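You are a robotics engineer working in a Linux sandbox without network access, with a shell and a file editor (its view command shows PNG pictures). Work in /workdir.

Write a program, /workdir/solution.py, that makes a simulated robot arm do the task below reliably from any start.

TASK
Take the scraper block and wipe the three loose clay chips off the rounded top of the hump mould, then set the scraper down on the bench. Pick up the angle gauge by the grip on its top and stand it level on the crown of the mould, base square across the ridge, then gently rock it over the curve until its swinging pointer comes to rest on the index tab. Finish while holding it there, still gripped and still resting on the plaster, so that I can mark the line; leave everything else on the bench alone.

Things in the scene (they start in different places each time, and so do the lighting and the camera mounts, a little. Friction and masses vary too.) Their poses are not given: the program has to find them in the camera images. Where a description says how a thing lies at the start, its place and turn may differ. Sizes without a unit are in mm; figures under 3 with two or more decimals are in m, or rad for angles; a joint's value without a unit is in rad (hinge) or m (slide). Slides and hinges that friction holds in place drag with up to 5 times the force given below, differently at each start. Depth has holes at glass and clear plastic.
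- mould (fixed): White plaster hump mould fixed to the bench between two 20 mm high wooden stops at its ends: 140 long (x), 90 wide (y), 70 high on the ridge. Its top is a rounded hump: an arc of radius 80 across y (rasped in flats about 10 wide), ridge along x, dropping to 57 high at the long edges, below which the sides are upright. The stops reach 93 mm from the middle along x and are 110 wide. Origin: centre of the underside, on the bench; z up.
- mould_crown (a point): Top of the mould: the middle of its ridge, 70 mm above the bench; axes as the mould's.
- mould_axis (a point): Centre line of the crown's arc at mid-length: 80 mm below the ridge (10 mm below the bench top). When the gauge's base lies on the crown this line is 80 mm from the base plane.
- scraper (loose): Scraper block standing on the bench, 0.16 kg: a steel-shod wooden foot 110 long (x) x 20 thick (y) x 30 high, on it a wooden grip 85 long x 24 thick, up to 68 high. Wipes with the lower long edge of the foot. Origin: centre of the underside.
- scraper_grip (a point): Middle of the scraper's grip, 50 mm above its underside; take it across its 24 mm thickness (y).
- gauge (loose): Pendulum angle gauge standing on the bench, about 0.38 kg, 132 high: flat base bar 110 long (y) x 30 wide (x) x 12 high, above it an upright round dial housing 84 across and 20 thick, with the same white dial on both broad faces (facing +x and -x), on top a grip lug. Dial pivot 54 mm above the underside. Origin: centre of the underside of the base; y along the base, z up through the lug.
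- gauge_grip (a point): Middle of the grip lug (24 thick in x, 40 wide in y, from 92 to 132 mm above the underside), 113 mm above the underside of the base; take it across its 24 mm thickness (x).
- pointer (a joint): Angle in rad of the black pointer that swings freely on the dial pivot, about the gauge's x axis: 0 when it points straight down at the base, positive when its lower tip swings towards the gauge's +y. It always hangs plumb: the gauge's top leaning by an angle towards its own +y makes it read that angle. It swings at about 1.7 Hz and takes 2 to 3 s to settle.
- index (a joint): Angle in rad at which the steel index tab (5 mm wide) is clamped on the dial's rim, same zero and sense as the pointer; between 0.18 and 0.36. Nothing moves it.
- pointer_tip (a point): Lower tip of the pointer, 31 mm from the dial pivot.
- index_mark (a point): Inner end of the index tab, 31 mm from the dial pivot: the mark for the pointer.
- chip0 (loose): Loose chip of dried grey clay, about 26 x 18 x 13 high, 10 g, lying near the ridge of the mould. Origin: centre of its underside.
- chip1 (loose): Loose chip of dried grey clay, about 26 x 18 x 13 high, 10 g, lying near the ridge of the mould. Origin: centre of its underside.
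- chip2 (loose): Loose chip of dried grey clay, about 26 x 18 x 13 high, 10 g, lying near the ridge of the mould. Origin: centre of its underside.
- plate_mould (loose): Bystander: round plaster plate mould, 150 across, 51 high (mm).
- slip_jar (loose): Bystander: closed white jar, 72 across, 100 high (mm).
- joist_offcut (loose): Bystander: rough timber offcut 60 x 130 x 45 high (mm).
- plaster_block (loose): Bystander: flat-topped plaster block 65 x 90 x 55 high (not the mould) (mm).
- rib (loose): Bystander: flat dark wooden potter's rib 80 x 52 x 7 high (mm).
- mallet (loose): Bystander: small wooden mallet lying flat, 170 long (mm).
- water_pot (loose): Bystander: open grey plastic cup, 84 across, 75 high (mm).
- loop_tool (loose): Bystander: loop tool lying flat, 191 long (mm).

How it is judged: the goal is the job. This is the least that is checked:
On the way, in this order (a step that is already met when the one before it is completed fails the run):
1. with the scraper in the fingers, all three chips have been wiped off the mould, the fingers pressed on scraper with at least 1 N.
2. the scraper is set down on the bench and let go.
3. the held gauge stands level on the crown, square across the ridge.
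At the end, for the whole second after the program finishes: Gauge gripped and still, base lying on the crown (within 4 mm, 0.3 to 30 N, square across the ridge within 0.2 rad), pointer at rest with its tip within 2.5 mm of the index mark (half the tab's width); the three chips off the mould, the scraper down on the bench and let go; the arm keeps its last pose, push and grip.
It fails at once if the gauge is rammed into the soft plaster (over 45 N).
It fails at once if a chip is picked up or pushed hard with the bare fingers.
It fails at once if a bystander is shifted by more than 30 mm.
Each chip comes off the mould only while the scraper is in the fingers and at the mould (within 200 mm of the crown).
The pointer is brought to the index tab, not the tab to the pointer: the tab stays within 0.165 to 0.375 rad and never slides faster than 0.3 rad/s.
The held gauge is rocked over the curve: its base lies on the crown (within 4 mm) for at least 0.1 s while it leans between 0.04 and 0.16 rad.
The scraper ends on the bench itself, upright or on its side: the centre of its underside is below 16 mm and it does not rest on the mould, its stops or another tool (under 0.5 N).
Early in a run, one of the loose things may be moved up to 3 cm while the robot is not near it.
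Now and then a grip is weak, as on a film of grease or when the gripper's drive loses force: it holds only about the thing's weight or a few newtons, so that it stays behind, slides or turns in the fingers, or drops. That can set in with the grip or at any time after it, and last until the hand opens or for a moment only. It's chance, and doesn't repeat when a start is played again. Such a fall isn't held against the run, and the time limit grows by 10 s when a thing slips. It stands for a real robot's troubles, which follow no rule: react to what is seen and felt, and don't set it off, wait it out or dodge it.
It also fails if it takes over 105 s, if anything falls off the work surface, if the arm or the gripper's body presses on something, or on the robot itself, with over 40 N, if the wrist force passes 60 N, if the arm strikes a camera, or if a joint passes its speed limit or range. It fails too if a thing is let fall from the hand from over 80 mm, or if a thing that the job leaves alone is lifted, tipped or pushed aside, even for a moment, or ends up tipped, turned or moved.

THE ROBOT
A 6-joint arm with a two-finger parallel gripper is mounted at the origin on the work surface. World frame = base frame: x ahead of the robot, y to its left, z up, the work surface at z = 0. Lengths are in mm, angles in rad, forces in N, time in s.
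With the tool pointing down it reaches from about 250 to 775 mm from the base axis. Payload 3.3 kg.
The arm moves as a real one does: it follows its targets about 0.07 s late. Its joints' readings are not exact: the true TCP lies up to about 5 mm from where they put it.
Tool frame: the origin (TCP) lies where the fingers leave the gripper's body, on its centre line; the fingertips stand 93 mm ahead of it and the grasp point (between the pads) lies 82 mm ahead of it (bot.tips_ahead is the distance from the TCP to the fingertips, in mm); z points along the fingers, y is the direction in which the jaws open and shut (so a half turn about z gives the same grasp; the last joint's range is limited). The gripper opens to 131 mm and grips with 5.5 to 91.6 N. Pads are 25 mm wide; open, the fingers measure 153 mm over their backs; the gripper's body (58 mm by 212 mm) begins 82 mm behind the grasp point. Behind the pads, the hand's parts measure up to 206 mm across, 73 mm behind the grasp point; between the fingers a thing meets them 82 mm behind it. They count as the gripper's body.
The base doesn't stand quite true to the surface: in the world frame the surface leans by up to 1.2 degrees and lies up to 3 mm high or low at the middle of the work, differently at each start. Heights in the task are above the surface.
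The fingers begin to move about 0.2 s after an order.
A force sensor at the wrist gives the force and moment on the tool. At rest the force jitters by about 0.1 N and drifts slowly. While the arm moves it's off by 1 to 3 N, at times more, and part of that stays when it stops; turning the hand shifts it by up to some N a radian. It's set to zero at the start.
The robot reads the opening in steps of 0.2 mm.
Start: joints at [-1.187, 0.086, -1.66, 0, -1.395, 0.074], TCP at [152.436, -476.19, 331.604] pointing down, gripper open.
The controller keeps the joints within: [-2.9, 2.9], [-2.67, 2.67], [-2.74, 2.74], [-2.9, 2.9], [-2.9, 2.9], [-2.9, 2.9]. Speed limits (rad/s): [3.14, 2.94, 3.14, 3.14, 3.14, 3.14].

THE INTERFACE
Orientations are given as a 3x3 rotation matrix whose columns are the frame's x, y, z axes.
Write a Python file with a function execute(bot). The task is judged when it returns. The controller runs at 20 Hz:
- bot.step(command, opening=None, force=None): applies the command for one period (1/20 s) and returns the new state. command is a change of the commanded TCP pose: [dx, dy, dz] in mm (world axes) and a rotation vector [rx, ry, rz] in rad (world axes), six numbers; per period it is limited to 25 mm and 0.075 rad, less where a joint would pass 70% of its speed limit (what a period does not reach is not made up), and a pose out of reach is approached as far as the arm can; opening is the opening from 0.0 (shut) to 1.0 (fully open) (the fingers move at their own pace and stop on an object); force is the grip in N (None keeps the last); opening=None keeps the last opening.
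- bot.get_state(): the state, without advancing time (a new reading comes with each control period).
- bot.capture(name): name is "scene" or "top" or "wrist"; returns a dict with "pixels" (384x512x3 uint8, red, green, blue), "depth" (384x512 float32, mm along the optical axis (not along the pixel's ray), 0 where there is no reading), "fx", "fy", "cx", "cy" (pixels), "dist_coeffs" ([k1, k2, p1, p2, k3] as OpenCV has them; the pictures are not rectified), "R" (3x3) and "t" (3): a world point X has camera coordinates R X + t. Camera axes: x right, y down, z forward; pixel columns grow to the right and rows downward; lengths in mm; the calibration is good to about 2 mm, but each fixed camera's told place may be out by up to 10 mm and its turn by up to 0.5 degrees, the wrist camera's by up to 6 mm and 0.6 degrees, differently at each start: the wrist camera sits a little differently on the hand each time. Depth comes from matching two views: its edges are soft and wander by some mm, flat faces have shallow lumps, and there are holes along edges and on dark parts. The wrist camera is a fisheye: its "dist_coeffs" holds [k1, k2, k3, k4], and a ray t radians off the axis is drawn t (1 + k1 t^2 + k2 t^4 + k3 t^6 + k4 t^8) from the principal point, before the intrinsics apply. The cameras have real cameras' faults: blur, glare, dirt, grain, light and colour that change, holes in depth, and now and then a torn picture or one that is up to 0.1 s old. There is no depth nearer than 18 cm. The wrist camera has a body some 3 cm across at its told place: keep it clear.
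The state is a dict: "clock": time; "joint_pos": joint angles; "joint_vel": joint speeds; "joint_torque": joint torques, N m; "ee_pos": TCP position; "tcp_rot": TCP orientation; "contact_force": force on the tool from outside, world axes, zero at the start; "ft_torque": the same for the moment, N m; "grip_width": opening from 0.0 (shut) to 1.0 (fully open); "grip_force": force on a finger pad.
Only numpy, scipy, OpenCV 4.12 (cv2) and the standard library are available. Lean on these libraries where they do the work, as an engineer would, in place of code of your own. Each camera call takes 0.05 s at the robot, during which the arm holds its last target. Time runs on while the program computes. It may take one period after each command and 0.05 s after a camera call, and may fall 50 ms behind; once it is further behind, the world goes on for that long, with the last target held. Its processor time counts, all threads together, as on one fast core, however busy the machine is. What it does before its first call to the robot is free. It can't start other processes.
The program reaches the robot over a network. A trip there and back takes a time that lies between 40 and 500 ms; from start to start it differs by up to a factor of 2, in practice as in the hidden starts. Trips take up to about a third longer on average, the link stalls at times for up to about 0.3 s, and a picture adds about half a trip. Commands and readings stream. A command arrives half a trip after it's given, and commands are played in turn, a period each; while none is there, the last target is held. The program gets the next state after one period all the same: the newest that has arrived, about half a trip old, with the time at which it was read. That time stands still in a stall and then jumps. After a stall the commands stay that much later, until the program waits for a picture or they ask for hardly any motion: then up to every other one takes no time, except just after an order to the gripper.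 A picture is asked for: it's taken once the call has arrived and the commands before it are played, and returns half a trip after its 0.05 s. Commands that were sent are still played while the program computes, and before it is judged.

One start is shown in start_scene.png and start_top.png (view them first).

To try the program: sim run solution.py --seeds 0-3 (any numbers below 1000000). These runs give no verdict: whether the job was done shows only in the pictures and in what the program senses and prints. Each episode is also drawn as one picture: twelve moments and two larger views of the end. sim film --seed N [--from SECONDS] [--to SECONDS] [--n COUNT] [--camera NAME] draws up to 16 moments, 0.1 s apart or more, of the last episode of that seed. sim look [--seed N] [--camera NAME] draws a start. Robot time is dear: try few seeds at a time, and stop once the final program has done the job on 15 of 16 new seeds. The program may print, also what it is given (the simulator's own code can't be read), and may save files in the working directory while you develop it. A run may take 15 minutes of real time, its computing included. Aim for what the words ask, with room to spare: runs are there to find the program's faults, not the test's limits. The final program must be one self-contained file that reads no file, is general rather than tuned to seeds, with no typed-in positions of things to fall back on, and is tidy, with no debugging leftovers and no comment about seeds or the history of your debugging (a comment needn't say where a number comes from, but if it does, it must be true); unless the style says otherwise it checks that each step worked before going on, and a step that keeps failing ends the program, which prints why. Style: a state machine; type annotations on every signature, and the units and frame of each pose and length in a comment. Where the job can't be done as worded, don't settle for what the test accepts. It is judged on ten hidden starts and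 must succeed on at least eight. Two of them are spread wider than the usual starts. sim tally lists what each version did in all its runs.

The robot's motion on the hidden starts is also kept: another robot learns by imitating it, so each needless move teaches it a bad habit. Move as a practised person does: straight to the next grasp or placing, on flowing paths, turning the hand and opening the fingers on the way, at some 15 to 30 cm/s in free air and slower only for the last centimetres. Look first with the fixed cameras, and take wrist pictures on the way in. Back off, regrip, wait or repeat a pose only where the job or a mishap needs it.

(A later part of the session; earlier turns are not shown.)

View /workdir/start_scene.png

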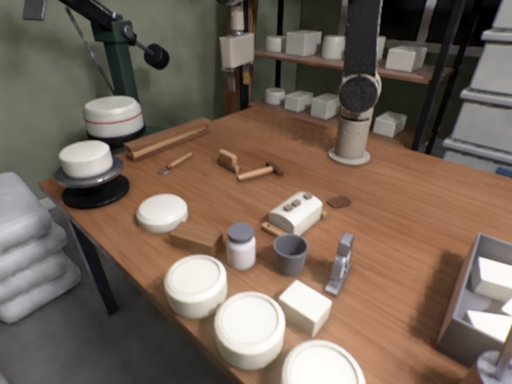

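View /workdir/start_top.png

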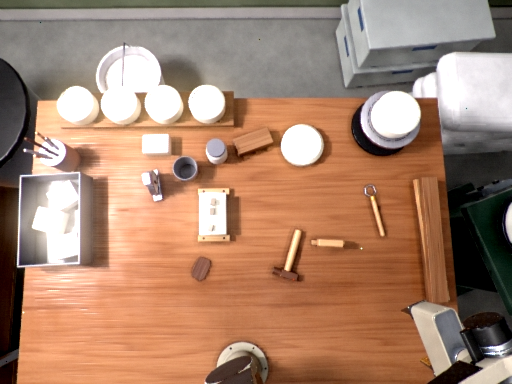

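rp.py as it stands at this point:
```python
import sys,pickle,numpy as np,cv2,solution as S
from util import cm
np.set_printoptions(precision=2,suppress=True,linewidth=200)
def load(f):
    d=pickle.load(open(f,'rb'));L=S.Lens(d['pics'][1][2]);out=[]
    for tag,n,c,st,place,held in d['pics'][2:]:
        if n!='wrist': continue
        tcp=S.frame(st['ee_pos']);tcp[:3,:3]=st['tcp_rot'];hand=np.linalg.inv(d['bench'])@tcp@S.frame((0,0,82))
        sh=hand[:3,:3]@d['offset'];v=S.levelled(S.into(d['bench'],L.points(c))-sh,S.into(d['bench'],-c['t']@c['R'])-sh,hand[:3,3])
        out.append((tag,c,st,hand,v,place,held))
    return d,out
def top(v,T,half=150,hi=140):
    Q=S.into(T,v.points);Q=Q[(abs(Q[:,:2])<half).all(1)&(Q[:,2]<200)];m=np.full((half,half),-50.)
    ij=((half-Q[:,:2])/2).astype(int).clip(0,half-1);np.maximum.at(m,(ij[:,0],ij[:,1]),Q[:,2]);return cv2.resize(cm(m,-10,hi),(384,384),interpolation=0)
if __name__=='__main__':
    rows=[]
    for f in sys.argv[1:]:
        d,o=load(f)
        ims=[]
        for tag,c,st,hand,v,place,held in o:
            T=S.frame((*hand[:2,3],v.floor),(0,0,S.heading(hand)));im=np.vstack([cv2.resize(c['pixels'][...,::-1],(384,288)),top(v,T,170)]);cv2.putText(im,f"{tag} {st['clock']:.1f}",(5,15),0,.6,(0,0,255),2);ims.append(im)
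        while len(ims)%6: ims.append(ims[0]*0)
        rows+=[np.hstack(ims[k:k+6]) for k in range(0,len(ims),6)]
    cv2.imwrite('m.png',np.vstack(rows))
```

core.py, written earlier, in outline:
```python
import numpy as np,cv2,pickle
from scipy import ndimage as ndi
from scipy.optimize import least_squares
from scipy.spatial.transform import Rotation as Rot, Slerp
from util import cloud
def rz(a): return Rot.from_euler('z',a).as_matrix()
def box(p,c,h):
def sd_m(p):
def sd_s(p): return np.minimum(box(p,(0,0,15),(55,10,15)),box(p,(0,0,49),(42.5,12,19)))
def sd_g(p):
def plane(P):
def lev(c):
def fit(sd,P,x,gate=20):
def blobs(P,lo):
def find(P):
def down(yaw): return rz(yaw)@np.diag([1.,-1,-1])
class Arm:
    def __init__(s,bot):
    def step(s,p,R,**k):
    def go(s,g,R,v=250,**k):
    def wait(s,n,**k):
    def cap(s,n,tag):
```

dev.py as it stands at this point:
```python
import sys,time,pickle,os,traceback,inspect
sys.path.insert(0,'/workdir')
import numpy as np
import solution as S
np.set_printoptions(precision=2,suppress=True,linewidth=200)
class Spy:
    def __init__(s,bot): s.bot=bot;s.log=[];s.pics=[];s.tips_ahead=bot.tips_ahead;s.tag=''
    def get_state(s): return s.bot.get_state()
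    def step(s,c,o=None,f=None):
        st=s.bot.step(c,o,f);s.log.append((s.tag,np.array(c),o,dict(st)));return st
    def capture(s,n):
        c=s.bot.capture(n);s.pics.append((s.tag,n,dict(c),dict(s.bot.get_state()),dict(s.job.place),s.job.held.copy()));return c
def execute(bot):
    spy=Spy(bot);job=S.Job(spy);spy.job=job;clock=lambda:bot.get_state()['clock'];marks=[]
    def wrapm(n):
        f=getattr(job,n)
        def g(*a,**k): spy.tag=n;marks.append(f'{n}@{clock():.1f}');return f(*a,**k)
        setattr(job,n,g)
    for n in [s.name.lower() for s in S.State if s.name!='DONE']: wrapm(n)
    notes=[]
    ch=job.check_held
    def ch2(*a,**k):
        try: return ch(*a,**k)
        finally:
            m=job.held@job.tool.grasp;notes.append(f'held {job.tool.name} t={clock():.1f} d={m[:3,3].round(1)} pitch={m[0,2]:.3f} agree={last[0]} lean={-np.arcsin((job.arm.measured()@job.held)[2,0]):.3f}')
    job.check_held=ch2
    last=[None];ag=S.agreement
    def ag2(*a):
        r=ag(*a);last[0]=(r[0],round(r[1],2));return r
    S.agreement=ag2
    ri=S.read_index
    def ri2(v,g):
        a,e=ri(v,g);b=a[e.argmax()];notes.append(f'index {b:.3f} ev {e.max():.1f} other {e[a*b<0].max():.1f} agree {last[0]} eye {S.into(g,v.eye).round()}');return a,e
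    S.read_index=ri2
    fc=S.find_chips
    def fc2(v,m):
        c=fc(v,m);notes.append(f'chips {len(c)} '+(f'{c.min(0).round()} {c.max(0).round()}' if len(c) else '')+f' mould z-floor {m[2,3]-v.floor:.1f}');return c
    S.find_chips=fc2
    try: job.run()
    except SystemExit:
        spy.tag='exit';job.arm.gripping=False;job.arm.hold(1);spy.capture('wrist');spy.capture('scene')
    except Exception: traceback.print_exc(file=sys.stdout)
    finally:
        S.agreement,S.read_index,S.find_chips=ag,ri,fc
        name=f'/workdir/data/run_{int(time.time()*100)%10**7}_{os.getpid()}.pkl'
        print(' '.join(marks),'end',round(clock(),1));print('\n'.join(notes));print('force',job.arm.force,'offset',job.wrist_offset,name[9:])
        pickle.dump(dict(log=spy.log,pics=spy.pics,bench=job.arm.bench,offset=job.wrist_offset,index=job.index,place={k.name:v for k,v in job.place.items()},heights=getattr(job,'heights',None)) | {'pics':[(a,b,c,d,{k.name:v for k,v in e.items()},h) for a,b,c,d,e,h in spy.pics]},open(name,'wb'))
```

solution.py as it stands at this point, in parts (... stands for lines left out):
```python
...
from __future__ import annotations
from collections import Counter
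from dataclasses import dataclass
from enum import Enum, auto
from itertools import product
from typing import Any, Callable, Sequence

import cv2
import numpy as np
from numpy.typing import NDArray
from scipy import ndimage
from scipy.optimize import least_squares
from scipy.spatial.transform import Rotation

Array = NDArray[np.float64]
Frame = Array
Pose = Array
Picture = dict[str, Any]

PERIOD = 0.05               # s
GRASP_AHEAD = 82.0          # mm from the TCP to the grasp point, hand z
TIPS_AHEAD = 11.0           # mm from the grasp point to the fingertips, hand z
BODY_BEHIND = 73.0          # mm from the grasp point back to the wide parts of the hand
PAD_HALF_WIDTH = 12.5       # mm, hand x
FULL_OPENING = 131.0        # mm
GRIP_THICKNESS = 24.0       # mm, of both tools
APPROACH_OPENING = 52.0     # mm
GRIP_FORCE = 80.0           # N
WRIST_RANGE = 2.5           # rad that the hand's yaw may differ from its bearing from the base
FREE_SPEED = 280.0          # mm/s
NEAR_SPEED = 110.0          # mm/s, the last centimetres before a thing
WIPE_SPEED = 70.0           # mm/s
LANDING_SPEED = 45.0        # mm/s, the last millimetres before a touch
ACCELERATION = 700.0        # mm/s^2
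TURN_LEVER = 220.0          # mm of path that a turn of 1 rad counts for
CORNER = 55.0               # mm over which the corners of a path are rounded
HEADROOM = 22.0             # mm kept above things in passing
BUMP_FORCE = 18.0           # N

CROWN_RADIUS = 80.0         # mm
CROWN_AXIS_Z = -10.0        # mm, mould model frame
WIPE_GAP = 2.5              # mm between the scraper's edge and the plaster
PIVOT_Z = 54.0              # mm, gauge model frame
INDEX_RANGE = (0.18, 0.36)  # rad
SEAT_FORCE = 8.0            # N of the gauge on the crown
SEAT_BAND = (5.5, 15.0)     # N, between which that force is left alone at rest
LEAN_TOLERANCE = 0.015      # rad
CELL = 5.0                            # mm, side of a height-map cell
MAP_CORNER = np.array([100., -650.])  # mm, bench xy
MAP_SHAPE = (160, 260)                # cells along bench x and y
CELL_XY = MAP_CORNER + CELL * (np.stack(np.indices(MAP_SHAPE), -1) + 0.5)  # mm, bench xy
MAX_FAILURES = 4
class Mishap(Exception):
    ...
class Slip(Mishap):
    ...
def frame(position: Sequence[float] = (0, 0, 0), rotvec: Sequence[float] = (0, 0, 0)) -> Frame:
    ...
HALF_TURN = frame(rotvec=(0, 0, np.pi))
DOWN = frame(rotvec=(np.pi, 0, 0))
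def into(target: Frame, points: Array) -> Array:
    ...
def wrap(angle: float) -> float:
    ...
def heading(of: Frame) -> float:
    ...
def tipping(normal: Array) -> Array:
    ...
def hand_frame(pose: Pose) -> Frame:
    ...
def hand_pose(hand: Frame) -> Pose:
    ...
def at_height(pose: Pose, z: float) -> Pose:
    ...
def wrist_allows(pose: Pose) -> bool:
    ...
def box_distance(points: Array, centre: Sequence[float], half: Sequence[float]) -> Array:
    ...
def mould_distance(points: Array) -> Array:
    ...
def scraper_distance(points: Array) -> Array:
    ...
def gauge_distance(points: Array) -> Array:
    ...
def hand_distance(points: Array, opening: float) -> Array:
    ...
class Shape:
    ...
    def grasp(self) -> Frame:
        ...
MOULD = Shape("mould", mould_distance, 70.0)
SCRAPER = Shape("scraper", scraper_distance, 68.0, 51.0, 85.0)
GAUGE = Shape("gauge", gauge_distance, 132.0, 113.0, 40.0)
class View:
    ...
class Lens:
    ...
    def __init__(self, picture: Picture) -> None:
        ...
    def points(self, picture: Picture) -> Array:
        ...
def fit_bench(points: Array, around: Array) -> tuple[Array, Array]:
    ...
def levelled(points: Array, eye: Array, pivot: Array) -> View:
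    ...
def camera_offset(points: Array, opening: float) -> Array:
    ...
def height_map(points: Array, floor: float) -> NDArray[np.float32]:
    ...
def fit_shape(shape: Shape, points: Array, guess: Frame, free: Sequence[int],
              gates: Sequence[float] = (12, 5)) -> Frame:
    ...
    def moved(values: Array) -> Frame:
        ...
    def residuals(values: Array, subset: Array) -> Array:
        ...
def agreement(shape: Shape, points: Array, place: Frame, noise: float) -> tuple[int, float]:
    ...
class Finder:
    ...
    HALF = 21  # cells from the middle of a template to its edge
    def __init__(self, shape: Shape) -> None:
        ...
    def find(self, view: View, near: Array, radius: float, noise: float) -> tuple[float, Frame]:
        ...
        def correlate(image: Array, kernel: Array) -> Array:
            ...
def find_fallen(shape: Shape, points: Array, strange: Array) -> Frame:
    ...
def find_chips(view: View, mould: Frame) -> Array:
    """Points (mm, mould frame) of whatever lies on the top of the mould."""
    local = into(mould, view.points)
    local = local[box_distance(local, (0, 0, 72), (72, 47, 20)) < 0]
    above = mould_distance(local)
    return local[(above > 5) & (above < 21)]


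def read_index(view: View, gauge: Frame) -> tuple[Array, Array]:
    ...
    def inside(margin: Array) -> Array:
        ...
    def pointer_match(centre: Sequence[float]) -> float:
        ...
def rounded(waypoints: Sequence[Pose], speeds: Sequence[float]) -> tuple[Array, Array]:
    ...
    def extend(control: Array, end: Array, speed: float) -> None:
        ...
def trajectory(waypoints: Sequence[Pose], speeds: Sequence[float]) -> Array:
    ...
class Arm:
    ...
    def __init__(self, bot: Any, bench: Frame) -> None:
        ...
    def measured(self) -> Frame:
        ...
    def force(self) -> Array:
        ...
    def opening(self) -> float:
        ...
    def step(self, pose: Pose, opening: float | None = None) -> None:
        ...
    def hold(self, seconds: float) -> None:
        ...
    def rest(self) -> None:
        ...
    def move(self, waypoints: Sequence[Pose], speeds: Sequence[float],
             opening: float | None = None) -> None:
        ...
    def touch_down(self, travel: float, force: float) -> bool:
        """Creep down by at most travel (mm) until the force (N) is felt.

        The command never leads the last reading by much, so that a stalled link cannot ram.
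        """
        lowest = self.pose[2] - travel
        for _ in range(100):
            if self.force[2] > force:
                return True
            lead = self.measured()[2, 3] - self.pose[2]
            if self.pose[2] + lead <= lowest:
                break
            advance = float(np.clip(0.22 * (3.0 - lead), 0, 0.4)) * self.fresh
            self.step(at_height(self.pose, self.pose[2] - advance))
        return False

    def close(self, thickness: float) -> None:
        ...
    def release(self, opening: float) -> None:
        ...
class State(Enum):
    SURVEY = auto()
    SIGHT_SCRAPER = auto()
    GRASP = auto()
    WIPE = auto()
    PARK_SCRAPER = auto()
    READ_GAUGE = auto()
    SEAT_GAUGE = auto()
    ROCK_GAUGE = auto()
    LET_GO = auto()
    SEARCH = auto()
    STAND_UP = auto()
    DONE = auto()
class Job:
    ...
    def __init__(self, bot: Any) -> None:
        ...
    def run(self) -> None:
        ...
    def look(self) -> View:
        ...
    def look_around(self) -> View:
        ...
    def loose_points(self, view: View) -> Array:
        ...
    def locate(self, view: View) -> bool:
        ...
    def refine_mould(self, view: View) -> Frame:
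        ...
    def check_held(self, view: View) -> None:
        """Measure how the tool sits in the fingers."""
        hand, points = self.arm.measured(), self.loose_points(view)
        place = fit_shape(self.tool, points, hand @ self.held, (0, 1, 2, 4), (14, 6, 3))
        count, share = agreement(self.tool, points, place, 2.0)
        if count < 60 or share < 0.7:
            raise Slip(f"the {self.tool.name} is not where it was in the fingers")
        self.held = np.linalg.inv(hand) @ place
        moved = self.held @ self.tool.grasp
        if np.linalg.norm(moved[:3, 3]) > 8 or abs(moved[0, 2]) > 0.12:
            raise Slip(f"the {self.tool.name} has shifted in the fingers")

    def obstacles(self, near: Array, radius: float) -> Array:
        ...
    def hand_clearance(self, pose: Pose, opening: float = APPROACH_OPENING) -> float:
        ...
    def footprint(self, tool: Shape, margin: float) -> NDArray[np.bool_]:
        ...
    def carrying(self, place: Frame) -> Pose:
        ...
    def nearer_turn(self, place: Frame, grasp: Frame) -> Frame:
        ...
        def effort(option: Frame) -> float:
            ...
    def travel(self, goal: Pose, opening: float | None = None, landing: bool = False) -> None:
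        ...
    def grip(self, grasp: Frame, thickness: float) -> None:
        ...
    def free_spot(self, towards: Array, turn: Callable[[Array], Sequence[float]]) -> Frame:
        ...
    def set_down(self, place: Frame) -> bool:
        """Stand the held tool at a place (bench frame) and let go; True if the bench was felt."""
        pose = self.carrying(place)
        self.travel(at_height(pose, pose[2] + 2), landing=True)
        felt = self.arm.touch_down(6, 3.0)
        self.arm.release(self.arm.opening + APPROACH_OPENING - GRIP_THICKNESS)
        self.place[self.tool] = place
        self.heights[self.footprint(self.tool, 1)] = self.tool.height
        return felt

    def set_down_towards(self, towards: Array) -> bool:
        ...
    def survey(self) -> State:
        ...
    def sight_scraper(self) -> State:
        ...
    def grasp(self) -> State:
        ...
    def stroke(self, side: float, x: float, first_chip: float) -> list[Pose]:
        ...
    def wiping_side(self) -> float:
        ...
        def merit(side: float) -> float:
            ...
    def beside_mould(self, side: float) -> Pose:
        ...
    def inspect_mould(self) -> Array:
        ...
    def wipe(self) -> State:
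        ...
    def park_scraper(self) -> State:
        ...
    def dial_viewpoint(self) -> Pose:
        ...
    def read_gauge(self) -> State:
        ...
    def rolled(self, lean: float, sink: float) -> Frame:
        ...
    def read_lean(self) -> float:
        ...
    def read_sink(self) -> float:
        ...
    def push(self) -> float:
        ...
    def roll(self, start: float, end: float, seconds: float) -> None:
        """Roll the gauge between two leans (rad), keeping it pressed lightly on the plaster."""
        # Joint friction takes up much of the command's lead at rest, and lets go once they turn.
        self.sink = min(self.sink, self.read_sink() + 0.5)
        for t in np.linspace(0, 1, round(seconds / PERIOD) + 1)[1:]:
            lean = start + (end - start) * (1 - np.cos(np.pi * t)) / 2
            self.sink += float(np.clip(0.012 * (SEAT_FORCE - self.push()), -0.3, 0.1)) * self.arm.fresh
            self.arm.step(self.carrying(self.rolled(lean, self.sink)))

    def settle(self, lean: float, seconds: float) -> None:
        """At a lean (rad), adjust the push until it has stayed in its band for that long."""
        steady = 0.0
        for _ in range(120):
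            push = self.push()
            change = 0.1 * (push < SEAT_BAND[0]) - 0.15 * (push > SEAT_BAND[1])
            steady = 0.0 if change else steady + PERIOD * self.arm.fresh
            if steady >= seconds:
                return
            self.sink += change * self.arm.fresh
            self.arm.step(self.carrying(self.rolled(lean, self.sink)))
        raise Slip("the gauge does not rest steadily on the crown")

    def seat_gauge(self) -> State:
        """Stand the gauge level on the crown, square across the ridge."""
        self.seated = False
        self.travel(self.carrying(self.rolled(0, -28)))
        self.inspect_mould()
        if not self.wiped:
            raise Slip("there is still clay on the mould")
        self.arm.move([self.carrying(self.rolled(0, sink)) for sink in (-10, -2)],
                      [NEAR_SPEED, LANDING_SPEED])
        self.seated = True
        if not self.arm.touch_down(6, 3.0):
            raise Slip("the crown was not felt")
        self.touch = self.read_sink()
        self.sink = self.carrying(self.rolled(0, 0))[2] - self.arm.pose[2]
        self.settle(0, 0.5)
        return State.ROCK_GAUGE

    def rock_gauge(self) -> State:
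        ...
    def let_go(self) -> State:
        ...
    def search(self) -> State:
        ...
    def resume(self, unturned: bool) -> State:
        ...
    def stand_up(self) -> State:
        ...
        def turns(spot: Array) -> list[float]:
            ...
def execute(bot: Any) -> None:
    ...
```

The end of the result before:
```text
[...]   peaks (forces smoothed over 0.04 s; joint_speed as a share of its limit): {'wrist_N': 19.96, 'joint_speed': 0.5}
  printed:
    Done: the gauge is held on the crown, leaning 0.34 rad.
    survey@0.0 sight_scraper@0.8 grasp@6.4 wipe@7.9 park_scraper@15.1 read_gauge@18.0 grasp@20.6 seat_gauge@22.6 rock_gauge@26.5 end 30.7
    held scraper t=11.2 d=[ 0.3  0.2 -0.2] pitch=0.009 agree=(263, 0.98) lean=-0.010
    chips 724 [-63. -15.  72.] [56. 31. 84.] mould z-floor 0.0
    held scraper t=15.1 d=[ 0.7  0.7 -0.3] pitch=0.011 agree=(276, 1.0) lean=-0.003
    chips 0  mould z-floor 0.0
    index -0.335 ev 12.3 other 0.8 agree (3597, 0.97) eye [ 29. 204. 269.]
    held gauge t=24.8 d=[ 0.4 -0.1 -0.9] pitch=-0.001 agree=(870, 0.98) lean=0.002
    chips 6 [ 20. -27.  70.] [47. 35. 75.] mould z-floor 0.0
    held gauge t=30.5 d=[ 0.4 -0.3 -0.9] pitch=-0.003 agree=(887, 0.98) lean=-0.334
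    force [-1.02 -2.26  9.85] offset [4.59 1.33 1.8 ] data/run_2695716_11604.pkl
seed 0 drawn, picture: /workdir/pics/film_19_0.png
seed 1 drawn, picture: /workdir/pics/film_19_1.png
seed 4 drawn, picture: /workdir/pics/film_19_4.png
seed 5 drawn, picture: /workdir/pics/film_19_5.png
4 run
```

```bash
cd /workdir; cat > fp.py <<'E'
import sys,pickle,numpy as np
for f in sys.argv[1:]:
    d=pickle.load(open(f,'rb'));L=d['log']
    t0=[p[3] for p in d['pics'] if p[0]=='seat_gauge'][-1]
    print(f,' '.join(('|' if i and l[0]!=L[i-1][0] else '')+f"{l[3]['contact_force'][2]-t0['contact_force'][2]:.0f}" for i,l in enumerate(L) if l[3]['clock']>t0['clock']))
    for tag in('grasp','wipe','park_scraper'):
        F=np.array([l[3]['contact_force'] for l in L if l[0]==tag]);print('   ',tag,np.linalg.norm(F-np.median(F,0),axis=1).max().round(1),end='')
    print()
E
python3 fp.py data/run_2695*; cat > t6.py <<'E'
from rp import *
from core import lev
import glob
F=S.Finder(S.GAUGE)
for f in sorted(glob.glob('data/ex[12]*')):
    log,pics,info=pickle.load(open(f,'rb'));L=S.Lens(pics[2][2])
    for tag,n,c,st in pics[2:7]:
        v=S.levelled(L.points(c),-c['t']@c['R'],st['ee_pos']);g=info['g'];T=S.fit_shape(S.GAUGE,v.points[v.points[:,2]>v.floor+5],S.frame((*g[:2],v.floor),(0,0,g[2]+np.pi/2)),(0,1,5))
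        try: a,e=S.read_index(v,T);b=a[e.argmax()];print(f[-8:],tag,round(b,3),e.max().round(1),e[a*b<0].max().round(1),S.into(T,v.eye))
        except S.Mishap as m: print(tag,m)
E
python3 t6.py
```

```text
data/run_2695384_11601.pkl -0 -0 -0 -0 -0 1 2 0 -1 -1 -1 -1 -0 -0 -0 -0 0 0 0 -0 9 10 10 14 15 14 14 15 15 15 15 |15 15 14 15 14 14 13 15 15 14 14 13 13 13 12 12 12 12 11 11 10 9 10 9 9 9 9 10 9 9 9 9 9 9 8 8 8 6 5 4 2 1 1 -0 -1 -1 -1 -1 -1 -1 -1 -1 -1 -1 -1 -1 -0 0 0 1 2 2 3 4 5 6 7 9 10 10 10 10 10 10 10 10 10 10 10 10 10 10
    grasp 4.8    wipe 3.6    park_scraper 12.5
data/run_2695565_11603.pkl 0 0 0 0 1 1 2 1 -1 -2 -1 -1 -1 0 0 0 0 1 0 9 9 12 15 15 15 15 15 15 15 15 |15 15 15 15 15 15 17 25 28 25 23 22 21 20 20 20 20 21 20 17 13 8 4 -1 -1 0 0 0 -0 0 -0 -1 -0 -1 -0 -0 -0 0 0 0 0 0 0 -0 0 0 -0 0 -0 0 -0 -0 0 -0 0 -0 -0 -0 0 0 -0 0 -0 0 0 4 4 4 7 9 10 12 12 12 12 12 12 12 12 12 12 12 12 12 12
    grasp 5.8    wipe 3.5    park_scraper 16.1
data/run_2695627_11599.pkl 0 -0 0 0 1 2 2 1 -0 -0 -0 -1 -0 0 0 0 0 0 1 0 -0 0 -0 3 4 4 9 11 13 13 13 13 13 13 13 13 13 |13 13 14 13 13 17 22 15 19 18 17 16 15 14 13 13 12 11 10 10 9 9 9 9 4 3 1 1 1 -0 0 1 0 0 0 -0 -0 0 -0 -0 -0 -0 0 0 -0 -0 -0 -0 0 0 0 -0 0 -0 -0 -0 -0 1 1 2 3 4 5 6 7 8 10 15 15 15 15 15 15 15 15 15 15 15 15 15 15 15 15 15 15 15 15 15 15 15 15 15 15 15 15 15 15 15 15 15 15 15 14 14 14 14 14 14 14 14 14 14 14 14 14 14
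    grasp 3.3    wipe 3.0    park_scraper 22.4
data/run_2695716_11604.pkl 0 -0 -0 -0 0 0 2 2 1 -1 -2 -1 -1 1 0 0 0 0 1 1 0 1 0 8 8 8 11 14 14 14 14 14 14 14 |14 14 14 14 14 14 17 22 26 21 19 17 14 11 12 11 10 10 9 9 9 6 4 3 1 0 -1 -0 0 0 1 1 -0 -1 0 -0 -0 0 0 -0 -0 0 0 -0 -0 -0 0 -0 -0 1 1 1 1 1 1 1 1 3 5 5 5 5 5 9 10 10 10 10 10 10 10 10 10 10 10 10 10 10 10
    grasp 3.4    wipe 2.6    park_scraper 13.9
g_above the dial does not show in the wrist picture
g_80_170 the dial does not show in the wrist picture
0605.pkl g_150_160 0.25 6.7 0.8 [  76.41 -126.18  334.55]
0605.pkl g_150_110 0.225 14.6 -3.9 [  77.32 -125.94  282.68]
0605.pkl g_tilt 0.25 6.1 -0.8 [  75.63 -126.77  316.96]
g_above the dial does not show in the wrist picture
2572.pkl g_80_170 0.29 2.7 0.1 [ 68.6  105.01 344.8 ]
2572.pkl g_150_160 0.24 7.4 1.6 [ 68.46 174.04 334.48]
2572.pkl g_150_110 0.27 7.7 -0.6 [ 68.32 174.04 281.13]
2572.pkl g_tilt 0.27 9.0 -0.1 [ 70.55 162.49 293.72]
1514.pkl side.6 0.245 11.1 0.4 [  48.07 -146.77  267.81]
1514.pkl side.85 0.245 15.7 -1.1 [  51.9  -178.61  230.76]
1514.pkl front0 0.29 9.9 0.8 [  29.68 -157.8   277.05]
1514.pkl front.4 0.34 13.6 0.7 [  34.63 -200.49  199.74]
1514.pkl front.75 0.265 18.1 0.2 [  30.91 -219.64  154.49]
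```

```bash
cd /workdir; cat > ed.py <<'E'
s=open('solution.py').read()
def rep(a,b):
    global s
    assert s.count(a)==1,(s.count(a),a);s=s.replace(a,b)
exec(open('e.txt').read())
open('solution.py','w').write(s)
E
cat > e.txt <<'E'
rep('''            advance = float(np.clip(0.22 * (3.0 - lead), 0, 0.4)) * self.fresh
''','''            advance = float(np.clip(0.3 * (1.7 - lead), 0.1, 0.4)) * (self.fresh and lead < 3.5)
''')
rep("for _ in range(100):\n            if self.force","for _ in range(140):\n            if self.force")
rep('''    return local[(above > 5) & (above < 21)]
''','''    local = local[(above > 5) & (above < 21)]
    return local[KDTree(local).query_ball_point(local, 4.0, return_length=True) >= 10]
''')
rep("from scipy.spatial.transform","from scipy.spatial import KDTree\nfrom scipy.spatial.transform")
rep('''        place = fit_shape(self.tool, points, hand @ self.held, (0, 1, 2, 4), (14, 6, 3))
''','''        place = fit_shape(self.tool, points, hand @ self.held, (0, 1, 2, 4), (14, 6, 3))
        if self.tool is SCRAPER and abs(place[:3, 0] @ hand[:3, 2]) < 0.06:
            # Too little of the scraper shows to trust a small turn.
            place = fit_shape(SCRAPER, points, hand @ np.linalg.inv(SCRAPER.grasp), (0, 1, 2))
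''')
rep('''self.read_sink() + 0.5)''','''self.read_sink() + 0.2)''')
rep('''            self.sink += float(np.clip(0.012 * (SEAT_FORCE - self.push()), -0.3, 0.1)) * self.arm.fresh
''','''            push = self.push()
            gap = max(0.0, self.touch - self.read_sink()) if push < 2 else 0.0
            shortfall = (SEAT_FORCE - push) / ARM_STIFFNESS + gap  # mm
            self.sink += float(np.clip(0.14 * shortfall, -0.25, 0.2)) * self.arm.fresh
''')
rep("BUMP_FORCE = 18.0           # N\n","BUMP_FORCE = 18.0           # N\nARM_STIFFNESS = 13.0        # N/mm, pressing down\n")
rep("for sink in (-10, -2)]","for sink in (-10, -1.5)]")
rep("pose[2] + 2), landing","pose[2] + 1.5), landing")
E
python3 ed.py; python3 - <<'E'
s=open('/workdir/dev.py').read()
s=s.replace("    try: job.run()","""    pu=job.push;tr=[]
    def pu2():
        v=pu();tr.append((spy.tag,v,job.read_sink()-job.touch,job.sink-job.touch,job.read_lean()));return v
    job.push=pu2
    try: job.run()""").replace("print('force',","print('touch',round(job.touch,2),'push',' '.join(f'{t[1]:.0f}' for t in tr[::2]),'max gap',round(-min([t[2] for t in tr] or [0]),2));print('force',").replace("dict(log=","dict(tr=tr,log=")
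open('/workdir/dev.py','w').write(s)
E
sim run dev.py --seeds 6-9
```

```text
seed 6: ran (58.53 s, 1.09 s of it while the program computed)
  peaks (forces smoothed over 0.04 s; joint_speed as a share of its limit): {'wrist_N': 18.61, 'joint_speed': 0.46}
  printed:
    ROCK_GAUGE: the gauge gives way in the fingers
    Done: the gauge is held on the crown, leaning 0.27 rad.
    survey@0.0 sight_scraper@0.7 grasp@6.6 wipe@8.0 park_scraper@15.0 read_gauge@18.1 grasp@19.9 seat_gauge@21.8 rock_gauge@26.4 let_go@32.0 search@34.9 stand_up@37.2 search@42.8 read_gauge@44.5 grasp@46.2 seat_gauge@48.2 rock_gauge@52.2 end 57.1
    held scraper t=11.0 d=[ 0.7  0.1 -1.2] pitch=-0.000 agree=(297, 1.0) lean=-0.004
    chips 716 [-49. -18.  76.] [51. 21. 84.] mould z-floor 0.0
    held scraper t=15.0 d=[ 1.4  0.1 -1.5] pitch=0.000 agree=(301, 0.99) lean=-0.003
    chips 0  mould z-floor 0.0
    index 0.280 ev 9.0 other -1.1 agree (3118, 0.97) eye [ 37. 212. 287.]
    held gauge t=24.8 d=[ 0.  -0.4 -1. ] pitch=-0.002 agree=(922, 0.98) lean=0.002
    chips 0  mould z-floor 0.0
    held gauge t=29.8 d=[ 0.8  0.1 -0.3] pitch=0.070 agree=(1023, 0.95) lean=0.207
    index 0.265 ev 11.3 other 0.6 agree (3713, 0.98) eye [  30. -158.  283.]
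    held gauge t=50.3 d=[ 0.6  0.1 -0.5] pitch=-0.004 agree=(922, 0.99) lean=0.004
    chips 0  mould z-floor 0.0
    held gauge t=56.8 d=[ 0.6  0.5 -0.4] pitch=-0.002 agree=(938, 0.99) lean=0.262
    touch -0.71 push 6 4 3 2 2 7 10 10 10 10 10 10 10 10 10 10 9 9 9 9 7 3 0 -1 0 0 0 0 0 0 0 -0 -0 5 5 5 9 9 10 9 9 9 8 3 3 3 3 4 5 6 8 7 6 5 4 4 4 4 5 6 7 8 8 4 8 11 12 12 12 12 12 12 12 11 23 16 17 15 13 12 11 11 10 11 12 10 6 2 -0 0 0 0 0 0 0 0 0 0 0 0 0 0 0 0 0 0 0 1 10 11 12 12 12 12 12 12 max gap 1.33
    force [-1.79 -2.99 11.83] offset [-0.65  1.56 -4.46] data/run_2709025_15297.pkl
seed 7: ran (30.51 s, 0.57 s of it while the program computed)
  peaks (forces smoothed over 0.04 s; joint_speed as a share of its limit): {'wrist_N': 15.84, 'joint_speed': 0.44}
  printed:
    Done: the gauge is held on the crown, leaning 0.27 rad.
    survey@0.0 sight_scraper@0.6 grasp@6.0 wipe@7.3 park_scraper@14.1 read_gauge@17.0 grasp@19.5 seat_gauge@21.4 rock_gauge@25.9 end 29.1
    held scraper t=10.2 d=[ 0.7  1.3 -0.7] pitch=0.000 agree=(302, 0.99) lean=-0.001
    chips 695 [-57. -10.  75.] [52. 17. 85.] mould z-floor 0.0
    held scraper t=14.1 d=[ 1.6  0.4 -1.3] pitch=-0.000 agree=(293, 0.98) lean=-0.004
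    chips 0  mould z-floor 0.0
    index -0.265 ev 8.0 other -0.1 agree (3626, 0.97) eye [ -6. 210. 265.]
    held gauge t=24.1 d=[-0.6 -0.6 -0.5] pitch=-0.002 agree=(910, 0.98) lean=0.000
    chips 0  mould z-floor 0.0
    held gauge t=28.9 d=[-0.9 -0.2 -0.4] pitch=0.003 agree=(926, 0.99) lean=-0.271
    touch -0.07 push 4 5 9 14 14 14 14 14 14 15 22 18 17 14 13 12 11 9 5 2 1 0 0 0 0 -0 1 2 3 5 7 9 10 11 11 11 11 max gap 0.91
    force [-2.21 -2.18 10.83] offset [-0.4  -1.78 -2.16] data/run_2706298_15298.pkl
seed 8: ran (27.61 s, 0.58 s of it while the program computed)
  peaks (forces smoothed over 0.04 s; joint_speed as a share of its limit): {'wrist_N': 11.23, 'joint_speed': 0.45}
  printed:
    Done: the gauge is held on the crown, leaning 0.21 rad.
    survey@0.0 sight_scraper@0.6 grasp@3.8 wipe@5.2 park_scraper@11.6 read_gauge@14.4 grasp@16.9 seat_gauge@18.9 rock_gauge@23.5 end 26.2
    held scraper t=7.7 d=[ 0.9  0.  -0.7] pitch=-0.000 agree=(304, 1.0) lean=-0.001
    chips 718 [-49. -12.  78.] [51.  9. 84.] mould z-floor 0.0
    held scraper t=11.6 d=[ 1.7  1.1 -1.2] pitch=-0.000 agree=(297, 0.99) lean=-0.003
    chips 0  mould z-floor 0.0
    index 0.210 ev 10.6 other 1.7 agree (3758, 0.97) eye [ 25. 196. 265.]
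    held gauge t=21.8 d=[ 0.8 -0.4 -1. ] pitch=0.001 agree=(918, 0.96) lean=-0.003
    chips 0  mould z-floor 0.0
    held gauge t=25.9 d=[ 0.8 -0.1 -0.9] pitch=0.001 agree=(942, 0.97) lean=0.210
    touch -0.24 push 5 4 9 12 12 12 12 12 12 12 5 15 16 14 13 12 11 10 10 9 10 10 10 10 10 9 9 9 9 9 9 max gap 0.31
    force [-0.48  0.35  9.2 ] offset [-1.48 -2.22 -2.87] data/run_2706280_15303.pkl
seed 9: ran (27.77 s, 0.6 s of it while the program computed)
  peaks (forces smoothed over 0.04 s; joint_speed as a share of its limit): {'wrist_N': 7.77, 'joint_speed': 0.34}
  printed:
    Done: the gauge is held on the crown, leaning 0.33 rad.
    survey@0.0 sight_scraper@0.6 grasp@4.4 wipe@5.9 park_scraper@12.6 read_gauge@15.4 grasp@17.3 seat_gauge@19.2 rock_gauge@23.1 end 26.4
    held scraper t=8.8 d=[ 1.   1.2 -0.8] pitch=-0.000 agree=(289, 0.98) lean=-0.003
    chips 640 [-52. -12.  75.] [51. 20. 84.] mould z-floor 0.0
    held scraper t=12.6 d=[ 0.5  1.  -0.5] pitch=-0.000 agree=(277, 0.99) lean=-0.004
    chips 0  mould z-floor 0.0
    index -0.330 ev 9.9 other 1.6 agree (2929, 0.98) eye [  46. -174.  312.]
    held gauge t=22.0 d=[ 1.1 -0.1 -2.6] pitch=0.004 agree=(956, 0.98) lean=-0.005
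    chips 0  mould z-floor 0.0
    held gauge t=26.1 d=[ 1.2  0.3 -2. ] pitch=0.003 agree=(953, 0.98) lean=-0.330
    touch -0.78 push 5 7 7 8 7 8 8 8 8 8 3 -0 0 -0 3 3 3 4 6 7 8 8 8 8 8 8 9 9 8 8 8 8 8 8 8 8 max gap 0.7
    force [ 0.19 -1.94  7.91] offset [ 0.41  2.23 -2.18] data/run_2706434_15301.pkl
seed 6 drawn, picture: /workdir/pics/film_23_6.png
seed 7 drawn, picture: /workdir/pics/film_23_7.png
seed 8 drawn, picture: /workdir/pics/film_23_8.png
seed 9 drawn, picture: /workdir/pics/film_23_9.png
4 run
```

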